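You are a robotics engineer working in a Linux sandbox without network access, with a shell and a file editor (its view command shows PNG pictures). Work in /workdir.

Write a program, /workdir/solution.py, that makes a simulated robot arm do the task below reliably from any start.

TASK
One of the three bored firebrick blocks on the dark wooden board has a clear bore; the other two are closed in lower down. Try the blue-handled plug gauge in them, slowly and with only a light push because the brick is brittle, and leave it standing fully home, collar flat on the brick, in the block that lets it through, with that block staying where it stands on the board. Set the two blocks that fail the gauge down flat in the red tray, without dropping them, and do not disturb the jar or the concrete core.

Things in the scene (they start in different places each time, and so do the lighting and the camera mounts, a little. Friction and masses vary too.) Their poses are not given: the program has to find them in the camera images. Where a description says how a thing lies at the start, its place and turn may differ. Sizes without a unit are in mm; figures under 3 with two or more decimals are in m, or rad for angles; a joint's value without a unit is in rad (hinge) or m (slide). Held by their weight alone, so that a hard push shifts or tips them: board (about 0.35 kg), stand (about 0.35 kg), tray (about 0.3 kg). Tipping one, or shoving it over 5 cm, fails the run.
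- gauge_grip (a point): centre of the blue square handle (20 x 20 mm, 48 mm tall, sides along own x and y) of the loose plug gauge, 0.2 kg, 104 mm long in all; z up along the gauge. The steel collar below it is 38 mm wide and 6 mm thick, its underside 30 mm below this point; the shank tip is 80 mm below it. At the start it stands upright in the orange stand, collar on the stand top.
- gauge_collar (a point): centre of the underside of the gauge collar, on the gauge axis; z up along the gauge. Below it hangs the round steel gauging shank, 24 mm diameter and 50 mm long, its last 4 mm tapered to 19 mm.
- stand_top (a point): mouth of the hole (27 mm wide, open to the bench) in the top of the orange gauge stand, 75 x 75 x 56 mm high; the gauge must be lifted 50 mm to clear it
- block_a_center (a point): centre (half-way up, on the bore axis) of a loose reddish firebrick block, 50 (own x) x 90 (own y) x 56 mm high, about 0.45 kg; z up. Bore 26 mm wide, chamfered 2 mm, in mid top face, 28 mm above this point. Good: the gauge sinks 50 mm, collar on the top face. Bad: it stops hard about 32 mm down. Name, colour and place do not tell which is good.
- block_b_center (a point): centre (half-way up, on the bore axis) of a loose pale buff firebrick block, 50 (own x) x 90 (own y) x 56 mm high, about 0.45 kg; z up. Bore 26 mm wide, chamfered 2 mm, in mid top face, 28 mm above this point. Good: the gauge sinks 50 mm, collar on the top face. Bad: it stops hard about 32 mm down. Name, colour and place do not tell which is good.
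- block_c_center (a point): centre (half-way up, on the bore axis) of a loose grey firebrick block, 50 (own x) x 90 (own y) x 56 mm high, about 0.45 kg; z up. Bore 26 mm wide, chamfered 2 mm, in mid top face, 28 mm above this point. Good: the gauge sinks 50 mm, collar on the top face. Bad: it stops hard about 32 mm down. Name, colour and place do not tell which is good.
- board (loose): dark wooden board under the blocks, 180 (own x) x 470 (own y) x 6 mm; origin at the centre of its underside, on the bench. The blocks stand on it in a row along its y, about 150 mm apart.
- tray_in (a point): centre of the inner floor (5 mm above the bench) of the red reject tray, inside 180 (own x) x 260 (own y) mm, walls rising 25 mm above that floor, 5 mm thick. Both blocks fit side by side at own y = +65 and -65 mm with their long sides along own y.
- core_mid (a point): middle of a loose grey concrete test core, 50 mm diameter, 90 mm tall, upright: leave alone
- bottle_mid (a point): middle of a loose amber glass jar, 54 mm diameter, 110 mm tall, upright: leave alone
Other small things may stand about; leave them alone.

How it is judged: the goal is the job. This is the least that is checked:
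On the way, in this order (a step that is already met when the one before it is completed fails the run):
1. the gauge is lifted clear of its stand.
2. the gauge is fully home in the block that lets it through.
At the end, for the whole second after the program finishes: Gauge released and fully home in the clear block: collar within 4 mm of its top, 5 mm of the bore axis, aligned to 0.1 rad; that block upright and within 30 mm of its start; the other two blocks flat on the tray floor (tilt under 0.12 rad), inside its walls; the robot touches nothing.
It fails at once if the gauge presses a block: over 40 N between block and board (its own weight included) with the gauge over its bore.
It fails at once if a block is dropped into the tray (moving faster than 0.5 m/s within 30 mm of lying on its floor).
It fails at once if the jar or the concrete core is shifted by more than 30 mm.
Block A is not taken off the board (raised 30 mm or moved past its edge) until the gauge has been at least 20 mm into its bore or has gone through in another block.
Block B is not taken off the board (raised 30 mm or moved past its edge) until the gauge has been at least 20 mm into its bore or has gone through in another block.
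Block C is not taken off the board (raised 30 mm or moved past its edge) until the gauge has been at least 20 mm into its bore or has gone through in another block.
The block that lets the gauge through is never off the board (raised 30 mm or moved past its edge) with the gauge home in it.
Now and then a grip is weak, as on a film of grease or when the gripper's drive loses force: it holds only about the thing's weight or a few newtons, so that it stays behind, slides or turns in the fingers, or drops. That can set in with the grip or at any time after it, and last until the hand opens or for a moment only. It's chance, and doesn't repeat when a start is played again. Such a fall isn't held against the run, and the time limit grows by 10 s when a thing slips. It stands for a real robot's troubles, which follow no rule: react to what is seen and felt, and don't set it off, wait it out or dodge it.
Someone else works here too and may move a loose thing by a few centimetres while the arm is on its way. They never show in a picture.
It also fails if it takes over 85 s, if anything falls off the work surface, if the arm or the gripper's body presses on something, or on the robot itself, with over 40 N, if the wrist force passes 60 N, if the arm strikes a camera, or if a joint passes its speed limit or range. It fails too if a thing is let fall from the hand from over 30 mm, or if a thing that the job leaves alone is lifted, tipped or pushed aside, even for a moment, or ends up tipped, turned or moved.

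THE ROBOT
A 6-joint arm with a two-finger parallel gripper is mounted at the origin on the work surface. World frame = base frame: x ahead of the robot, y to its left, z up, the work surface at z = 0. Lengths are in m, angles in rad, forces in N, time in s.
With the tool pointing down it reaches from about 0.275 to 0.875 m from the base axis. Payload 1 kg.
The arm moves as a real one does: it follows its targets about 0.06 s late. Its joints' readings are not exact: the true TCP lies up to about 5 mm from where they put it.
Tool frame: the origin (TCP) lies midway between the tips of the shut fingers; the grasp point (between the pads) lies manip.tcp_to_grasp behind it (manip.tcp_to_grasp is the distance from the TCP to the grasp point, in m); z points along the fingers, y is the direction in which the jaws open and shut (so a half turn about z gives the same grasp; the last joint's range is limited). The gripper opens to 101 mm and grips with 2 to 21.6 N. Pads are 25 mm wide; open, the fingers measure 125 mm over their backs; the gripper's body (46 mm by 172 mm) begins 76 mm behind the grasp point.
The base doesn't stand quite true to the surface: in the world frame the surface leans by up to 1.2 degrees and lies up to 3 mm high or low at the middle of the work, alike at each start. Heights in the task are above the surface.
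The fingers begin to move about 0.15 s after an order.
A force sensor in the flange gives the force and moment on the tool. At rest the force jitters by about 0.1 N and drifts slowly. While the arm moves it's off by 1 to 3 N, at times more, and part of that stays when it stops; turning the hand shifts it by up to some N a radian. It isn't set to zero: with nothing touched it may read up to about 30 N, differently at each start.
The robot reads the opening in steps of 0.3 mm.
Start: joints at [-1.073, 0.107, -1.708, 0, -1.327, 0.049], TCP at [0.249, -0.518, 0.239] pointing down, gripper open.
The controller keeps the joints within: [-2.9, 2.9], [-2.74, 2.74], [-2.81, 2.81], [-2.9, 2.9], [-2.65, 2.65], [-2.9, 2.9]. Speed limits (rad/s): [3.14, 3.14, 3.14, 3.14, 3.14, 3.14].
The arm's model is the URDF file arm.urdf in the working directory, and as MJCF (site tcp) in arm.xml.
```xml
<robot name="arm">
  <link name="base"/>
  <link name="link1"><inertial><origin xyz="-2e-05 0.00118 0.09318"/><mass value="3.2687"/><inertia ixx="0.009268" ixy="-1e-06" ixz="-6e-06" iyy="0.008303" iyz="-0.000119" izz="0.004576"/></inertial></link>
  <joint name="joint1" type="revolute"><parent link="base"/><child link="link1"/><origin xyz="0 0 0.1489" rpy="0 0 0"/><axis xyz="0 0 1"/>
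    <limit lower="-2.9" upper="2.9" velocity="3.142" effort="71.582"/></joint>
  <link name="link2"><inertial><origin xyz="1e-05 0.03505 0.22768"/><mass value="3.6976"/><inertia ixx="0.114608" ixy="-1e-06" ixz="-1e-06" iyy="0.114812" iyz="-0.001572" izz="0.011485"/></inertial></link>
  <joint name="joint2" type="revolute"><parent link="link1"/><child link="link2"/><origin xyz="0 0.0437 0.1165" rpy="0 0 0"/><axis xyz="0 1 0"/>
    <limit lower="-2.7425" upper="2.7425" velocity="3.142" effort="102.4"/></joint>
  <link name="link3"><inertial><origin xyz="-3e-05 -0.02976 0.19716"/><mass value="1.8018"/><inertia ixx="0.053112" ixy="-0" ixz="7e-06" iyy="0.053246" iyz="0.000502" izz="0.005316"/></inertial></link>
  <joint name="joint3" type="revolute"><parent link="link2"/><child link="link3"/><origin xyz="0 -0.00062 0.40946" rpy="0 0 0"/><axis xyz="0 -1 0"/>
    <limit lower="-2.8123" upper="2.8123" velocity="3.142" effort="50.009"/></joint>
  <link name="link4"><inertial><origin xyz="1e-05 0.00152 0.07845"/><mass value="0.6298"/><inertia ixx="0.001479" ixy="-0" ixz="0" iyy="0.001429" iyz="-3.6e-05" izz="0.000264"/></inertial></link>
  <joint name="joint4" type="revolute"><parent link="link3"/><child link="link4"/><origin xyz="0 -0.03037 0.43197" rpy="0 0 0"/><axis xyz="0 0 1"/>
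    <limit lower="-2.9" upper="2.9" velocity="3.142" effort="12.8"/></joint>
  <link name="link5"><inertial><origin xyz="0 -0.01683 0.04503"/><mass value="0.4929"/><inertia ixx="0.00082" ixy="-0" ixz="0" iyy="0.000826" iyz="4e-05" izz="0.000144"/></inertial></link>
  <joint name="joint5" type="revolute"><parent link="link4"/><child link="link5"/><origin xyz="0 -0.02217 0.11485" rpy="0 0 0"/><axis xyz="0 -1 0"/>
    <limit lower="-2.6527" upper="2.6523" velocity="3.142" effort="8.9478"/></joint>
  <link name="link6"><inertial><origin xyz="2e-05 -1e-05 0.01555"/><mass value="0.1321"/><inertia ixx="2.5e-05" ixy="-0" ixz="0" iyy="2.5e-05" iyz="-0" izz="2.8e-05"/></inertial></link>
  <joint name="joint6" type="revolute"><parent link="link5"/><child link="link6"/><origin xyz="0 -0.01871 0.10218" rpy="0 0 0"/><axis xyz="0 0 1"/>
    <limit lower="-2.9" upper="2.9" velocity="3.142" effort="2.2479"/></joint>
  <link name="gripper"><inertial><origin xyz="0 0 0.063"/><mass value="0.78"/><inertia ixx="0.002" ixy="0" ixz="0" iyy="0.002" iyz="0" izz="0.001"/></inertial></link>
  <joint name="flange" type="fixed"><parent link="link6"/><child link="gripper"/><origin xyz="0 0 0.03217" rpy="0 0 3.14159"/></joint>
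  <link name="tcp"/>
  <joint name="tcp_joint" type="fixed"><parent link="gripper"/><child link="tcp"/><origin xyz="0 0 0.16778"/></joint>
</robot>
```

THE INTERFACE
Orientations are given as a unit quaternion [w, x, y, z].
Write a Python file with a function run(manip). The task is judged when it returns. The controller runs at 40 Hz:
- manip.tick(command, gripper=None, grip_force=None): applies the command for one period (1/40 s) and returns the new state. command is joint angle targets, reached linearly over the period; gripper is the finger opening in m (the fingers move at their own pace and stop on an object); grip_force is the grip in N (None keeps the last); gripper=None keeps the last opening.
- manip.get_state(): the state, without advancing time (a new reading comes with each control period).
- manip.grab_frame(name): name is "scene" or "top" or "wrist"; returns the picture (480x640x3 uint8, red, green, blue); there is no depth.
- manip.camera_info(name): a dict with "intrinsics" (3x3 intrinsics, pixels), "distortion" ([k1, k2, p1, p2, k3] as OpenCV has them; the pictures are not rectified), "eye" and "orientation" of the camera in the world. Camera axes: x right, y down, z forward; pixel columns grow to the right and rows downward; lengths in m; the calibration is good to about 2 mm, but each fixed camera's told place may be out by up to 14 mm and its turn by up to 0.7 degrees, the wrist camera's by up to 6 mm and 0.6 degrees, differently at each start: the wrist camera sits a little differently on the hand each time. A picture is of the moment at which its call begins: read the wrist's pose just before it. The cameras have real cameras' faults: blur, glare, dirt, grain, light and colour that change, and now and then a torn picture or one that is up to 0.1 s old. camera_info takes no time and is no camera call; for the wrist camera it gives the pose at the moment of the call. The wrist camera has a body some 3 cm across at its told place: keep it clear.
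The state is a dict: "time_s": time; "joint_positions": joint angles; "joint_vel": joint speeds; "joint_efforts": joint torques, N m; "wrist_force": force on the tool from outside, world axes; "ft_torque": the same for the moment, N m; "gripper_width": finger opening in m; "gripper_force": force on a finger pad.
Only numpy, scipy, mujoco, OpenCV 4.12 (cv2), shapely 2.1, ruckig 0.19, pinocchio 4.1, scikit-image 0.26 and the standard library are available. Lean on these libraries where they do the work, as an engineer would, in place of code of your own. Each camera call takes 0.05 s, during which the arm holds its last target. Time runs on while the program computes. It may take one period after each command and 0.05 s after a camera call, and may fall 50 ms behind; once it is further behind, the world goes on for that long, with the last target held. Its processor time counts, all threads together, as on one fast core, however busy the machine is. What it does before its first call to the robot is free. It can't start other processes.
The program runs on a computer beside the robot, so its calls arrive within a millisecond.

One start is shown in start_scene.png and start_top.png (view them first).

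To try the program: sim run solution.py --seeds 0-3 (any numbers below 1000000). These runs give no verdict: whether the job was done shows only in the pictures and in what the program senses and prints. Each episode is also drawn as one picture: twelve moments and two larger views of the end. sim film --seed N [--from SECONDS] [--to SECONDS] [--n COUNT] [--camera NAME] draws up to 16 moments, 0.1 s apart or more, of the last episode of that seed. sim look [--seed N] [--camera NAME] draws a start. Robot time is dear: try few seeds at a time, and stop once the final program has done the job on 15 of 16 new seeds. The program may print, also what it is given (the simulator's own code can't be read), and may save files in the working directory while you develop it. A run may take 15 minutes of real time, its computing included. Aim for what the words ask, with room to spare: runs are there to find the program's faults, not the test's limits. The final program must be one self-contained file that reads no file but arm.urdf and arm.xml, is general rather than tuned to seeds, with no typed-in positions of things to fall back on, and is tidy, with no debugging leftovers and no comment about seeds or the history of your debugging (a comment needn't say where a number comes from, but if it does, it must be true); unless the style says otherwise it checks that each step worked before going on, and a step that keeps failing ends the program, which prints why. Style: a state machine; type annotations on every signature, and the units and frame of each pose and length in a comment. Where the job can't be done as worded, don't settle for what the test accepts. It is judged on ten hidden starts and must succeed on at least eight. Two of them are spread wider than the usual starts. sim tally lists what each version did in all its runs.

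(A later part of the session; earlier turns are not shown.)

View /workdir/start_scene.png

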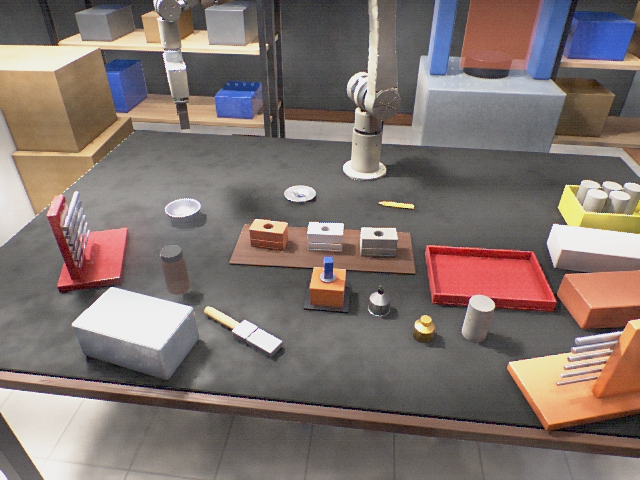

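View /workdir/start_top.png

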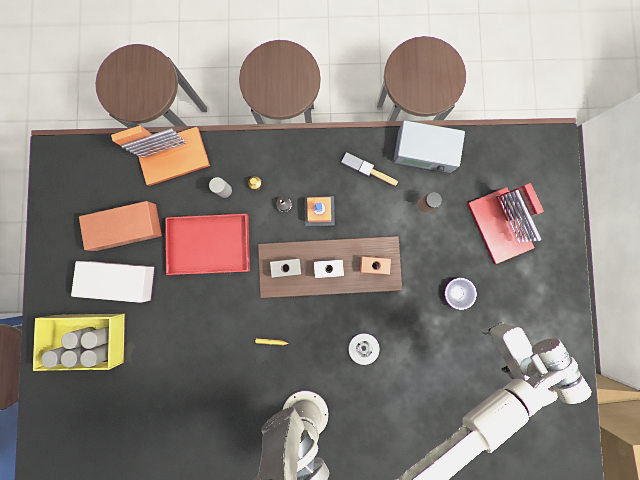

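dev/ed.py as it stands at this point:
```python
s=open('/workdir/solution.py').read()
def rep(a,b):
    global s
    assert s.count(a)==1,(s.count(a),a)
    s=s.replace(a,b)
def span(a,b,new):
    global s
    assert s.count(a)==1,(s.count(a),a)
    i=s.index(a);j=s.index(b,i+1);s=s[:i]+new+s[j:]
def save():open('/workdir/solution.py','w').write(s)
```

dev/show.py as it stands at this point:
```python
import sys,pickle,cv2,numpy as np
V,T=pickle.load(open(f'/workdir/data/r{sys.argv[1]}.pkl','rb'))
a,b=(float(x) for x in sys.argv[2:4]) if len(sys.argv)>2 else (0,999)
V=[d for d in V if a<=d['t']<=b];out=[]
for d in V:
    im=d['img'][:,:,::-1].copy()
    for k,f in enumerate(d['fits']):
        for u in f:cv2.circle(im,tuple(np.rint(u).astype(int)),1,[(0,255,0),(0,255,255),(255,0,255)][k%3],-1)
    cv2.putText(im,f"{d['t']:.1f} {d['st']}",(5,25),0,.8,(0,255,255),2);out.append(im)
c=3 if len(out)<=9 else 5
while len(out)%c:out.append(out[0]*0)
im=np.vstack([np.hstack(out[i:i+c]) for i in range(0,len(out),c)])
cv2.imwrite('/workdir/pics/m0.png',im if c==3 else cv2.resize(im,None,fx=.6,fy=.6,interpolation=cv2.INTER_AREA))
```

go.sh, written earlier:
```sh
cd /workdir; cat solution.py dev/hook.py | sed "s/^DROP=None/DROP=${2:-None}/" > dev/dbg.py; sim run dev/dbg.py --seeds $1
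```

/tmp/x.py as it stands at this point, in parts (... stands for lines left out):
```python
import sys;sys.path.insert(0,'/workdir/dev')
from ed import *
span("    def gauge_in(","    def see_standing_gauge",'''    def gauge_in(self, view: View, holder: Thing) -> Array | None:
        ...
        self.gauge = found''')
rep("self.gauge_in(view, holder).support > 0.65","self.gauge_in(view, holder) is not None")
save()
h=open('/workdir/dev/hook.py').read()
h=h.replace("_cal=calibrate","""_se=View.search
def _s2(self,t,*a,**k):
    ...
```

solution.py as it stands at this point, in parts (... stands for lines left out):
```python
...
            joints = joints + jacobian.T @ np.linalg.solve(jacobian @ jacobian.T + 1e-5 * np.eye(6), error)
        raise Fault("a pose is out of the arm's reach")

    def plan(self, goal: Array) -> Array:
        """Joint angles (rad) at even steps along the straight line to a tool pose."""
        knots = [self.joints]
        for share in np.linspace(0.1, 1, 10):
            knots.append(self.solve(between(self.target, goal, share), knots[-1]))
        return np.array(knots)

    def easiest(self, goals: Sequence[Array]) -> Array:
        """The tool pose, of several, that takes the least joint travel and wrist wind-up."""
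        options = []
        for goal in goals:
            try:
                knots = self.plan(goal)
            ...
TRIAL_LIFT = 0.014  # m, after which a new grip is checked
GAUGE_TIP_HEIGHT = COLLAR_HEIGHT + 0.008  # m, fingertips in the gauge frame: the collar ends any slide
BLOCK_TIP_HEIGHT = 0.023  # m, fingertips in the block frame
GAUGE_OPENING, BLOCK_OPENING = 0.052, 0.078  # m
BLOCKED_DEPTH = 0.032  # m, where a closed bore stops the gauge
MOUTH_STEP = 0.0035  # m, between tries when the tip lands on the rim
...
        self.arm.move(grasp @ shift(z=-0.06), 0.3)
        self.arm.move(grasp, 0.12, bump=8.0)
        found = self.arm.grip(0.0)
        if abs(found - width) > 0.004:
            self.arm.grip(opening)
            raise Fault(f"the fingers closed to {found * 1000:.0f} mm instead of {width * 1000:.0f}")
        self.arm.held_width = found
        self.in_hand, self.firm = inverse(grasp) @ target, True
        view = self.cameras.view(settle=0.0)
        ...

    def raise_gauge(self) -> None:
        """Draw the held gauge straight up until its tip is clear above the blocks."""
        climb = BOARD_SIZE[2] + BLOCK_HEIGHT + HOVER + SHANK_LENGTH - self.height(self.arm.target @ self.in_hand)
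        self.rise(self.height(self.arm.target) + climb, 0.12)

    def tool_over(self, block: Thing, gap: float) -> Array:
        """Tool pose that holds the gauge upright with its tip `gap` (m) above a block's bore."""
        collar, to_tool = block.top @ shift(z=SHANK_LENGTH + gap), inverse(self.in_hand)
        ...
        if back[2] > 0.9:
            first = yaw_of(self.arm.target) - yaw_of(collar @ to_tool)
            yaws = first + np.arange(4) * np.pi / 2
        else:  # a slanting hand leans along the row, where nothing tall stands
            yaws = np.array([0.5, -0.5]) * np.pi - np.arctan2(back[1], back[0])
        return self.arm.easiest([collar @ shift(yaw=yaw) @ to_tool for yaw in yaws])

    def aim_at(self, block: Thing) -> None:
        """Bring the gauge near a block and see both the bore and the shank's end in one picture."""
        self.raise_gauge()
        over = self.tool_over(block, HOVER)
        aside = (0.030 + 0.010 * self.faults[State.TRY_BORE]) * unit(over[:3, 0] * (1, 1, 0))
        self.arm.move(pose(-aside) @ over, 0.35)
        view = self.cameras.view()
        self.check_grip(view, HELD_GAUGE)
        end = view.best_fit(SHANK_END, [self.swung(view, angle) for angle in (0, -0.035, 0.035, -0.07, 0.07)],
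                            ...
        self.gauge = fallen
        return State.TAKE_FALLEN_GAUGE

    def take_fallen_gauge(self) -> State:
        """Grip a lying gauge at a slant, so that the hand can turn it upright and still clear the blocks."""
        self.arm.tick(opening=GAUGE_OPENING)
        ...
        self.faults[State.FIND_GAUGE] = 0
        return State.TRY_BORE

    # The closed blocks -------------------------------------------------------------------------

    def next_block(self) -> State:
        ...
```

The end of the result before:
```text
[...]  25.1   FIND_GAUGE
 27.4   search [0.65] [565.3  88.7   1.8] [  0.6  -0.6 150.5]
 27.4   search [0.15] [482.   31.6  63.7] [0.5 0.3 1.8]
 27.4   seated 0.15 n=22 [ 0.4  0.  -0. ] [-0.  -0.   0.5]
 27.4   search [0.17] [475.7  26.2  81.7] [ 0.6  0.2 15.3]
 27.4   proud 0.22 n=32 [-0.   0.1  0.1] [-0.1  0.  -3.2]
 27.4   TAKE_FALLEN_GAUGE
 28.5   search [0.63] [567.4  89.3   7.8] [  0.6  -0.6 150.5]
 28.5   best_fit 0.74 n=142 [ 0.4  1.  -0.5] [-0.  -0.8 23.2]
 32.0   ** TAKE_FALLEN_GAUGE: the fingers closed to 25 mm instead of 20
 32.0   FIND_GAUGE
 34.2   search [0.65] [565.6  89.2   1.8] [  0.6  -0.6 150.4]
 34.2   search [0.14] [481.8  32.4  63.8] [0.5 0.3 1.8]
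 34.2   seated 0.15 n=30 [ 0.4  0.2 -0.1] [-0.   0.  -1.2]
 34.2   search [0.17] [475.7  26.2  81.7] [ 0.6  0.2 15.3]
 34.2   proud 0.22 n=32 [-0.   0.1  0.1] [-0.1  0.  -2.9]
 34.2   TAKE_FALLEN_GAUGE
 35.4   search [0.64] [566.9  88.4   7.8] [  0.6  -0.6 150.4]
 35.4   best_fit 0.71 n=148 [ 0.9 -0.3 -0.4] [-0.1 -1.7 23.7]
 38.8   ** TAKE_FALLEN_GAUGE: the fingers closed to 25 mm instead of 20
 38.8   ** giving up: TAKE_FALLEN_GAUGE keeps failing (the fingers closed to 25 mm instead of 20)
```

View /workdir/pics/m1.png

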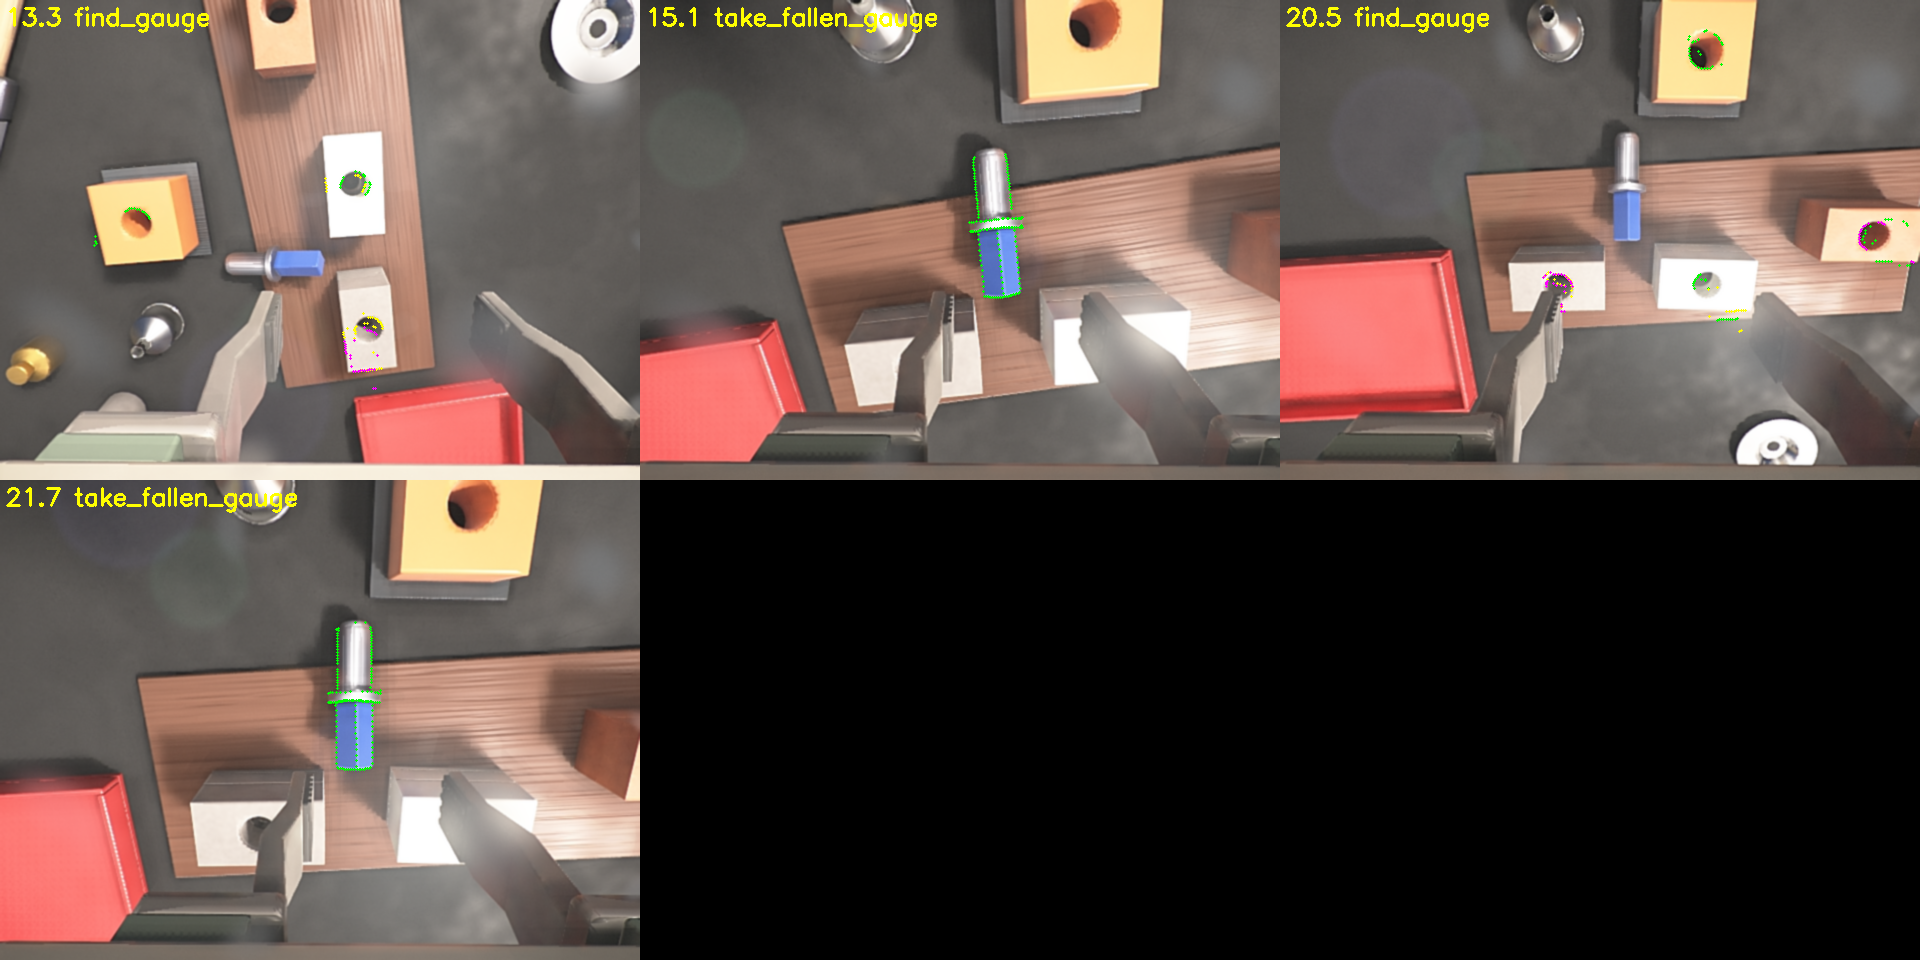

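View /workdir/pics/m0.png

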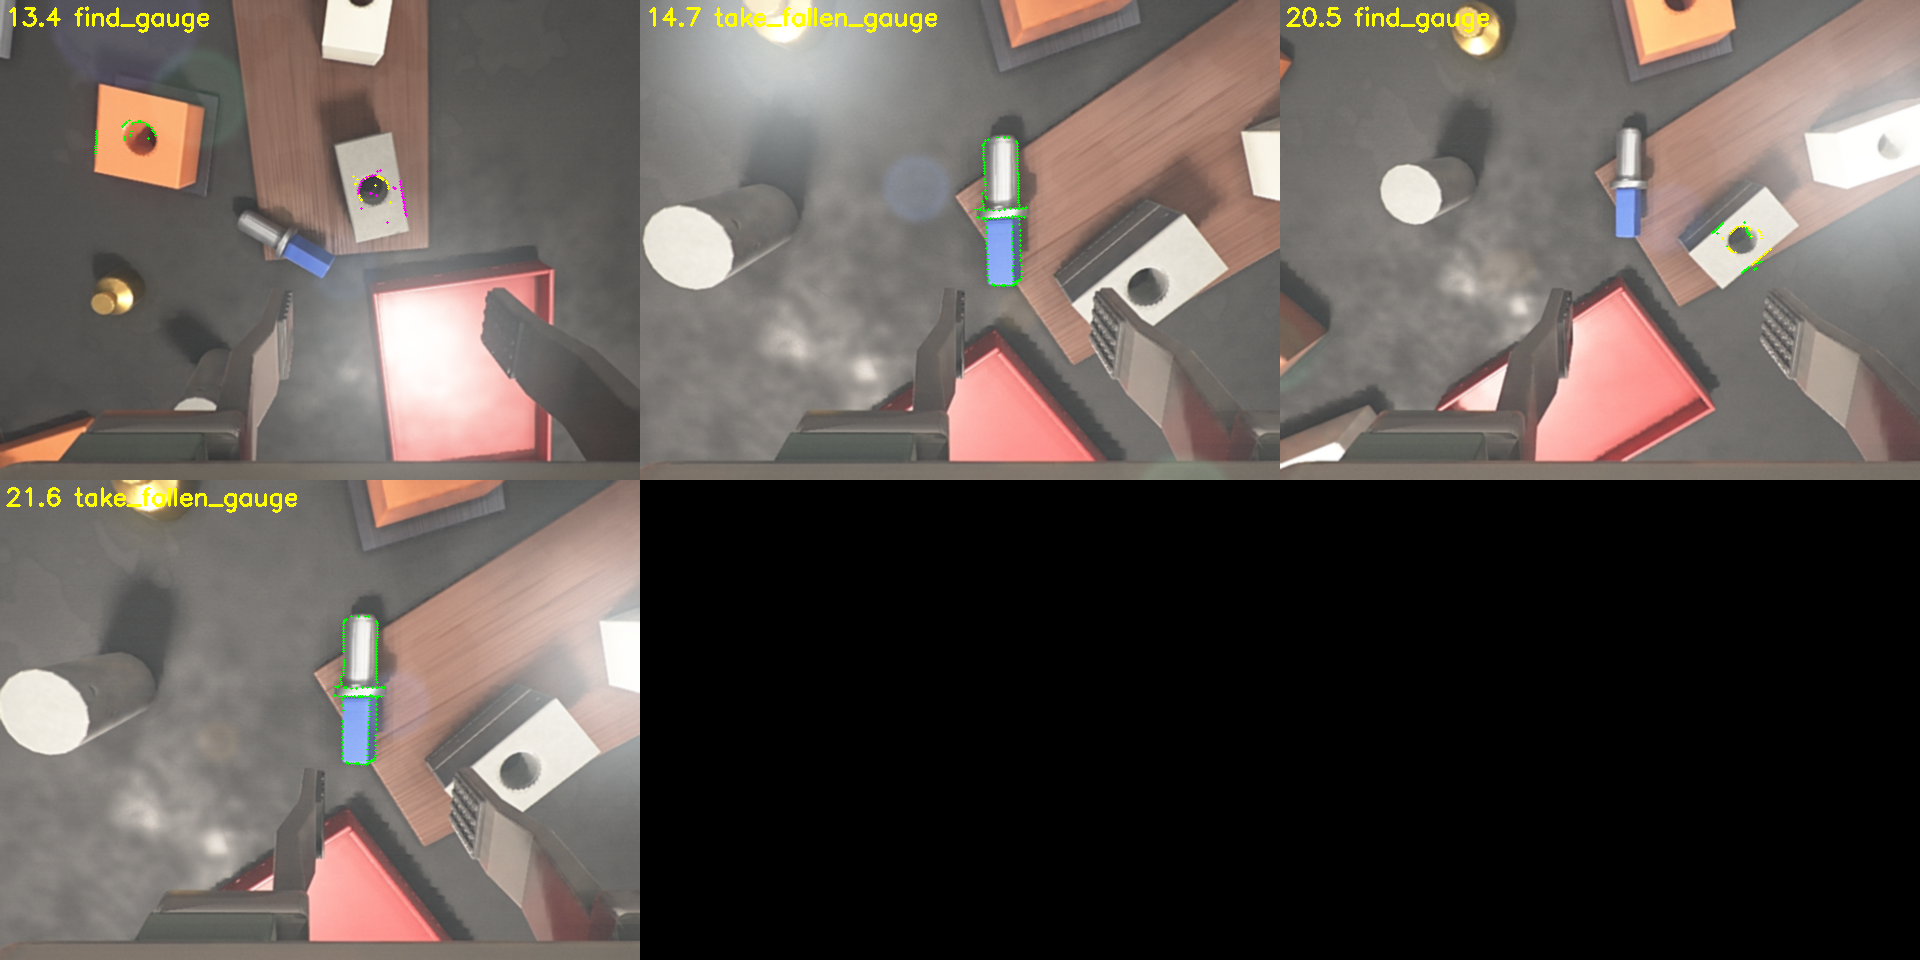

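```bash
cd /workdir; cat > /tmp/x.py <<'E'
import sys;sys.path.insert(0,'/workdir/dev')
from ed import *
rep('''        if abs(found - width) > 0.004:''','''        if not width - 0.004 < found < width + 0.010:''')
rep("self.arm.held_width = found","self.arm.held_width = width")
span("    def take_fallen_gauge","    # The closed blocks",'''    def clearance(self, tool: Array, opening: float) -> float:
        """Rough gap (m) from the hand at a tool pose to the blocks and the stand."""
        back = opening / 2 + 0.012
        outline = [(x * half_x, y * half_y, z) for x in (-1, 1) for y in np.linspace(-1, 1, 5) for half_x, half_y, z in (
            (0.007, back, 0.0), (0.012, back, -0.022), (0.012, back + 0.012, -0.045), (0.014, back + 0.02, -0.07),
            (0.023, 0.086, -0.087))]
        gaps = []
        for thing, (width, length, height) in [(self.stand, STAND_SIZE), *((block, BLOCK_SIZE) for block in self.blocks)]:
            solid = centred_solid(width, length, -height, height)
            gaps.append((apply(inverse(thing.pose) @ tool, outline) @ solid[:, :3].T - solid[:, 3]).max(axis=1).min())
        return float(min(gaps))

    def take_fallen_gauge(self) -> State:
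        """Grip a lying gauge at a slant, so that the hand can turn it upright and still clear the blocks."""
        self.arm.tick(opening=FALLEN_OPENING)
        self.hover(self.gauge @ shift(0.02, yaw=np.pi / 2), TRAVEL_HEIGHT)
        view = self.cameras.view()
        on_board = footprint(self.board.pose, *BOARD_SIZE[:2]).contains(Point(self.gauge[:2, 3]))
        ground = self.level(self.gauge, BOARD_SIZE[2] * on_board)
        ground = view.search(FALLEN_GAUGE_TOP, ground, (0.06, 0.06), 0.0015)[0][1]
        guesses = [ground @ pose((0, 0, COLLAR_RADIUS), (0, np.pi / 2 - slope, 0)) @ shift(yaw=roll)
                   for slope in (0.15, -0.19) for roll in np.arange(4) * np.pi / 8]
        fit = view.best_fit(GAUGE, guesses, LYING, (8, 6, 4, 3, 2))
        if fit.support < 0.5:
            raise Fault("cannot make out how the gauge lies")
        axis = fit.pose[:3, 2]
        jaws = unit(np.cross(self.up, axis))
        unrolled = fit.pose.copy()
        unrolled[:3, :3] = np.column_stack([np.cross(jaws, axis), jaws, axis])
        grasps = [unrolled @ pose((0, 0, along), (0, -slant, 0)) @ DOWN @ inverse(self.pads)
                  for slant in (0.9, 1.1) for along in (0.030, 0.040)]
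        grasp = max(grasps, key=lambda one: min(0.008, self.clearance(one, FALLEN_OPENING)))
        # Half a turn puts the camera on the shank's side, from where it will see the tip and the bore.
        self.turn_to([grasp @ shift(z=-0.11, yaw=np.pi), grasp @ shift(z=-0.11)])
        self.close_on(self.arm.target @ shift(z=0.11), fit.pose, GAUGE, HANDLE_WIDTH, FALLEN_OPENING)
        self.rise(0.20, 0.2)
        self.faults[State.FIND_GAUGE] = 0
        return State.TRY_BORE

    def turn_to(self, goals: Sequence[Array]) -> None:
        """Move to the first of some tool poses that can be reached, if need be turning the long way round."""
        start = self.arm.target
        for goal in goals:
            turn = wrap(yaw_of(goal) - yaw_of(start))
            for via in (start, start @ shift(yaw=np.sign(turn) * (np.pi - abs(turn) / 2))):
                if self.arm.can_reach([via, goal]):
                    self.arm.move(via)
                    self.arm.move(goal)
                    return
        raise Fault("no way to reach the gauge")

''')
rep('''    def plan(self, goal: Array) -> Array:
        """Joint angles (rad) at even steps along the straight line to a tool pose."""
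        knots = [self.joints]
        for share in np.linspace(0.1, 1, 10):
            knots.append(self.solve(between(self.target, goal, share), knots[-1]))
        return np.array(knots)
''','''    def plan(self, *goals: Array) -> Array:
        """Joint angles (rad) at ten even steps along each straight line through some tool poses."""
        knots = [self.joints]
        for start, goal in zip((self.target, *goals), goals):
            for share in np.linspace(0.1, 1, 10):
                knots.append(self.solve(between(start, goal, share), knots[-1]))
        return np.array(knots)

    def can_reach(self, goals: Sequence[Array]) -> bool:
        try:
            self.plan(*goals)
        except Fault:
            return False
        return True
''')
span("        options = []\n        for goal in goals:","    def tick(",'''        def cost(goal: Array) -> float:
            knots = self.plan(goal)
            wind_up = abs(knots[-1, 5])
            return np.abs(np.diff(knots, axis=0)).sum() + 0.3 * wind_up + 10 * max(0, wind_up - 2.5)

        reachable = [goal for goal in goals if self.can_reach([goal])]
        if not reachable:
            raise Fault("a pose is out of the arm's reach")
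        return min(reachable, key=cost)

''')
rep("GAUGE_OPENING, BLOCK_OPENING = 0.052, 0.078  # m","GAUGE_OPENING, FALLEN_OPENING, BLOCK_OPENING = 0.052, 0.042, 0.078  # m")
rep('''        self.raise_gauge()
        over = self.tool_over(block, HOVER)
''','''        self.raise_gauge()
        if tilt(self.arm.target @ self.in_hand) > 0.5:
            self.arm.move(self.tool_over(block, 0.08), 0.3)
        over = self.tool_over(block, HOVER)
''')
rep('''        climb = BOARD_SIZE[2] + BLOCK_HEIGHT + HOVER + SHANK_LENGTH - self.height(self.arm.target @ self.in_hand)''','''        climb = BOARD_SIZE[2] + BLOCK_HEIGHT + HOVER + SHANK_LENGTH - self.height(self.arm.target @ self.in_hand)''')
rep('''        else:  # a slanting hand leans along the row, where nothing tall stands
            yaws = np.array([0.5, -0.5]) * np.pi - np.arctan2(back[1], back[0])''','''        else:  # a slanting hand leans along the row or towards the base, where nothing tall stands
            inward = np.arctan2(-collar[1, 3], -collar[0, 3]) - yaw_of(collar)
            yaws = inward + np.array([0, 0.8, -0.8, 1.6, -1.6]) - np.arctan2(back[1], back[0])''')
rep("    def tool_over(self, block: Thing, gap: float) -> Array:","    def tool_over(self, block: Thing, gap: float) -> Array:")
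save()
E
python3 /tmp/x.py; sh dev/go.sh 8-9 "('try_bore',1,1.7)"; for k in 8 9; do echo; sed -n '/TAKE_FALLEN/,/TAKE_BLOCK/p' data/r$k.log | head -50; done; python3 dev/show.py 8 14 33; cp pics/m0.png pics/m1.png;  python3 dev/show.py 9 14 33
```

View /workdir/pics/m1.png

```text
seed 8: ran (76.32 s, 1.52 s of it while the program computed)
  peaks (forces smoothed over 0.04 s; joint_speed as a share of its limit): {'wrist_N': 6.76, 'joint_speed': 0.69}; upsets: ['tray was moved 16 mm at 54.0 s']
  printed:
     11.6 s  TRY_BORE: the thing slipped out of the fingers
     25.6 s  the gauge stops 33 mm down in the middle block
     28.0 s  the gauge stands proud of the middle block
     37.3 s  the gauge stops 30 mm down in the first block
     45.5 s  the gauge stops 48 mm down in the last block
     74.7 s  done: the gauge is home and both closed blocks are in the tray
    record 8
seed 9: ran (80.46 s, 1.66 s of it while the program computed)
  peaks (forces smoothed over 0.04 s; joint_speed as a share of its limit): {'wrist_N': 9.6, 'joint_speed': 0.69}; upsets: ['tray was moved 22 mm at 58.8 s']
  printed:
      9.5 s  the held thing has moved 15 mm and 0.02 rad in the fingers
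     11.0 s  LIFT_GAUGE: the grip is weak
     17.1 s  TRY_BORE: the thing slipped out of the fingers
     31.2 s  the gauge stops 33 mm down in the first block
     33.5 s  the gauge stands proud of the first block
     43.1 s  the gauge stops 33 mm down in the middle block
     50.8 s  the gauge stops 51 mm down in the last block
     78.9 s  done: the gauge is home and both closed blocks are in the tray
    record 9
seed 8 drawn, picture: /workdir/pics/film_13_8.png
seed 9 drawn, picture: /workdir/pics/film_13_9.png
2 run

 13.3   TAKE_FALLEN_GAUGE
 15.1   search [0.66] [551.1 -53.3   6.1] [  0.8  -0.7 175.8]
 15.1   best_fit 0.80 n=179 [ 0.9 -0.4 -0.4] [-1.6 -3.8 77.8]
 17.9   ref 0.69 n=156 [ 0.6 -0.7  1. ] [-0.2  0.5  0.4]
 19.8   TRY_BORE
 21.5   held 0.69 n=134 [ 0.6 -2.  -0.6] [-2.7 -0.7 -0.1]
 21.5   best_fit 0.69 n=134 [ 0.2 -0.7 -0.1] [-0.7 -0.2 -0. ]
 21.5   best_fit 0.69 n=58 [ 0.5 -1.5  0.1] [-3.1 -0.9  0.3]
 21.5   sight middle block 0.95 n=72 moved 2.0
 25.4   press True h=78.9
 25.6   held 0.69 n=70 [ 0.1 -0.4 -0.6] [-0.1 -0.  -0. ]
 25.6   best_fit 0.70 n=70 [-0.1  0.6  0.3] [ 0.  0. -0.]
 25.6   ** the gauge stops 33 mm down in the middle block
 26.4   CHECK_GAUGE
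 28.0   sight middle block 0.72 n=112 moved 1.9
 28.0   search [0.43] [448.5 -83.5  62.8] [ 0.6  0.4 35.4]
 28.0   seated 0.38 n=58 [-0.3 -1.1  0.1] [ 0.  -0.   1.5]
 28.0   search [0.59] [451.  -82.9  80.7] [  0.4   0.6 -23.1]
 28.0   proud 0.61 n=102 [ 0.6 -0.5 -0.6] [ 0.5  0.5 -0.6]
 28.0   ** the gauge stands proud of the middle block
 28.0   TAKE_GAUGE
 28.5   sight middle block 0.73 n=115 moved 0.4
 28.5   search [0.43] [448.5 -83.1  62.8] [ 0.6  0.4 35.4]
 28.5   seated 0.38 n=56 [-0.3 -0.6  0.1] [ 0.  -0.   1.4]
 28.5   search [0.59] [451.  -82.4  80.7] [  0.4   0.6 -23.1]
 28.5   proud 0.61 n=109 [ 0.7 -0.5 -0.7] [ 0.6  0.6 -0.5]
 30.7   ref 0.65 n=45 [-0.4 -0.3  0. ] [ 0.1 -0.  -0.1]
 30.7   LIFT_GAUGE
 31.5   held 0.55 n=44 [ 0.   0.2 -0.2] [ 0.5 -0.   0. ]
 31.5   best_fit 0.70 n=50 [ 0.  -0.1 -1. ] [ 0.6 -0.   0. ]
 31.5   TRY_BORE
 33.4   held 0.65 n=74 [ 0.1 -1.5 -2.9] [-0.7 -0.2 -0. ]
 33.4   best_fit 0.73 n=77 [ 0.3 -0.9 -0.6] [ 1. -0. -0.]
 33.4   best_fit 0.89 n=25 [ 0.3 -0.4  0. ] [-0.8 -0.7  0. ]
 33.4   sight first block 0.92 n=101 moved 0.3
 37.1   press True h=81.6
 37.3   held 0.73 n=47 [-0.  -0.9 -2.2] [-0.3 -0.  -0. ]
 37.3   ** the gauge stops 30 mm down in the first block
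 37.3   LIFT_GAUGE
 38.1   held 0.67 n=45 [-0.1 -0.5 -1.9] [-0.1 -0.  -0. ]
 38.1   best_fit 0.82 n=51 [ 0.1 -2.3 -0.1] [-2.5 -0.1  0. ]
 38.1   TRY_BORE
 40.8   held 0.73 n=75 [ 0.1  0.2 -1.8] [-1.   0.1  0. ]
 40.8   best_fit 0.82 n=24 [-0.  0. -0.] [ 0.   0.1 -0. ]
 40.8   sight last block 0.84 n=135 moved 0.1
 45.3   press True h=64.3
 45.5   held 0.78 n=54 [ 0.2 -0.4 -1.5] [-1.8  0.   0. ]
 45.5   ** the gauge stops 48 mm down in the last block
 46.2   CHECK_GAUGE
 47.6   sight last block 0.77 n=134 moved 0.4

 18.9   TAKE_FALLEN_GAUGE
 20.2   search [0.6] [612.6 150.1   2.1] [  0.6  -0.5 136.7]
 20.2   best_fit 0.81 n=143 [ 1.5  0.2 -1.1] [-0.5  0.3 24.5]
 23.1   ref 0.77 n=162 [ 0.5  1.1 -0.2] [ 0.1 -0.1 -0.1]
 25.0   TRY_BORE
 27.2   held 0.72 n=135 [-0.8  0.2  0.4] [0.3 0.8 0. ]
 27.2   best_fit 0.82 n=61 [-0.4  0.1 -0. ] [ 0.1  0.8 -0.2]
 27.2   sight first block 0.83 n=59 moved 3.2
 31.0   press True h=78.8
 31.2   held 0.61 n=68 [-2.1  0.9  0.5] [ 0.2  0.5 -0. ]
 31.2   best_fit 0.61 n=53 [-3.4  1.4  0.6] [ 2.7  5.8 -0. ]
 31.2   ** the gauge stops 33 mm down in the first block
 32.0   CHECK_GAUGE
 33.5   sight first block 0.76 n=116 moved 2.0
 33.5   search [0.39] [476.2  35.2  63.8] [ 0.6  0.1 39.1]
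 33.5   seated 0.38 n=60 [0.8 1.3 0.1] [-0.   0.   1.8]
 33.5   search [0.55] [481.8  36.2  81.8] [ 0.6  0.2 30.1]
 33.5   proud 0.75 n=101 [-0.5  0.9 -1.1] [-1.1 -0.3  4.3]
 33.5   ** the gauge stands proud of the first block
 33.5   TAKE_GAUGE
 34.0   sight first block 0.72 n=115 moved 0.9
 34.0   search [0.4] [476.7  34.4  63.8] [ 0.6  0.1 34.5]
 34.0   seated 0.38 n=64 [0.5 1.5 0.1] [-0.   0.   5.6]
 34.0   search [0.55] [482.3  35.4  81.8] [ 0.6  0.2 30. ]
 34.0   proud 0.76 n=107 [-0.6  1.1 -1.2] [-1.3 -0.5  4.2]
 36.3   ref 0.73 n=48 [ 0.5 -0.4 -0. ] [-0.   0.   0.1]
 36.3   LIFT_GAUGE
 37.1   held 0.67 n=46 [ 0.  -0.3  0.1] [-0.4  0.   0. ]
 37.1   best_fit 0.78 n=52 [ 0.  -0.1  0.3] [ 0.2  0.  -0. ]
 37.1   TRY_BORE
 39.0   held 0.60 n=64 [-0.1 -0.4  0.2] [-0.2  0.  -0. ]
 39.0   best_fit 0.63 n=64 [-0.1 -0.2  1.2] [-0.7  0.   0. ]
 39.0   best_fit 0.77 n=26 [-0.6 -0.   0. ] [-0.1  1.4 -0. ]
 39.0   sight middle block 0.96 n=141 moved 0.6
 42.9   press True h=78.8
 43.1   held 0.65 n=44 [ 0.  -0.9  1.3] [0.1 0.  0. ]
 43.1   best_fit 0.72 n=49 [0.1 0.  0.9] [ 0.7  0.1 -0. ]
 43.1   ** the gauge stops 33 mm down in the middle block
 43.1   LIFT_GAUGE
 44.0   held 0.62 n=41 [-0.  -1.   1.6] [0.1 0.  0. ]
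 44.0   best_fit 0.75 n=51 [ 0.1 -0.1  1.1] [0.7 0.1 0. ]
 44.0   TRY_BORE
 45.9   held 0.70 n=69 [ 0.  -0.5  1.2] [ 0.4 -0.   0. ]
 45.9   best_fit 0.80 n=24 [ 0.  0. -0.] [ 0.1 -0.   0. ]
 45.9   sight last block 0.81 n=131 moved 0.9
 50.6   press True h=61.4
 50.8   held 0.63 n=47 [-0.  -0.5  0.9] [0.2 0.  0. ]
 50.8   best_fit 0.67 n=51 [ 0.  -0.1 -0.6] [-0.5  0.  -0. ]
 50.8   ** the gauge stops 51 mm down in the last block
 51.6   CHECK_GAUGE
```

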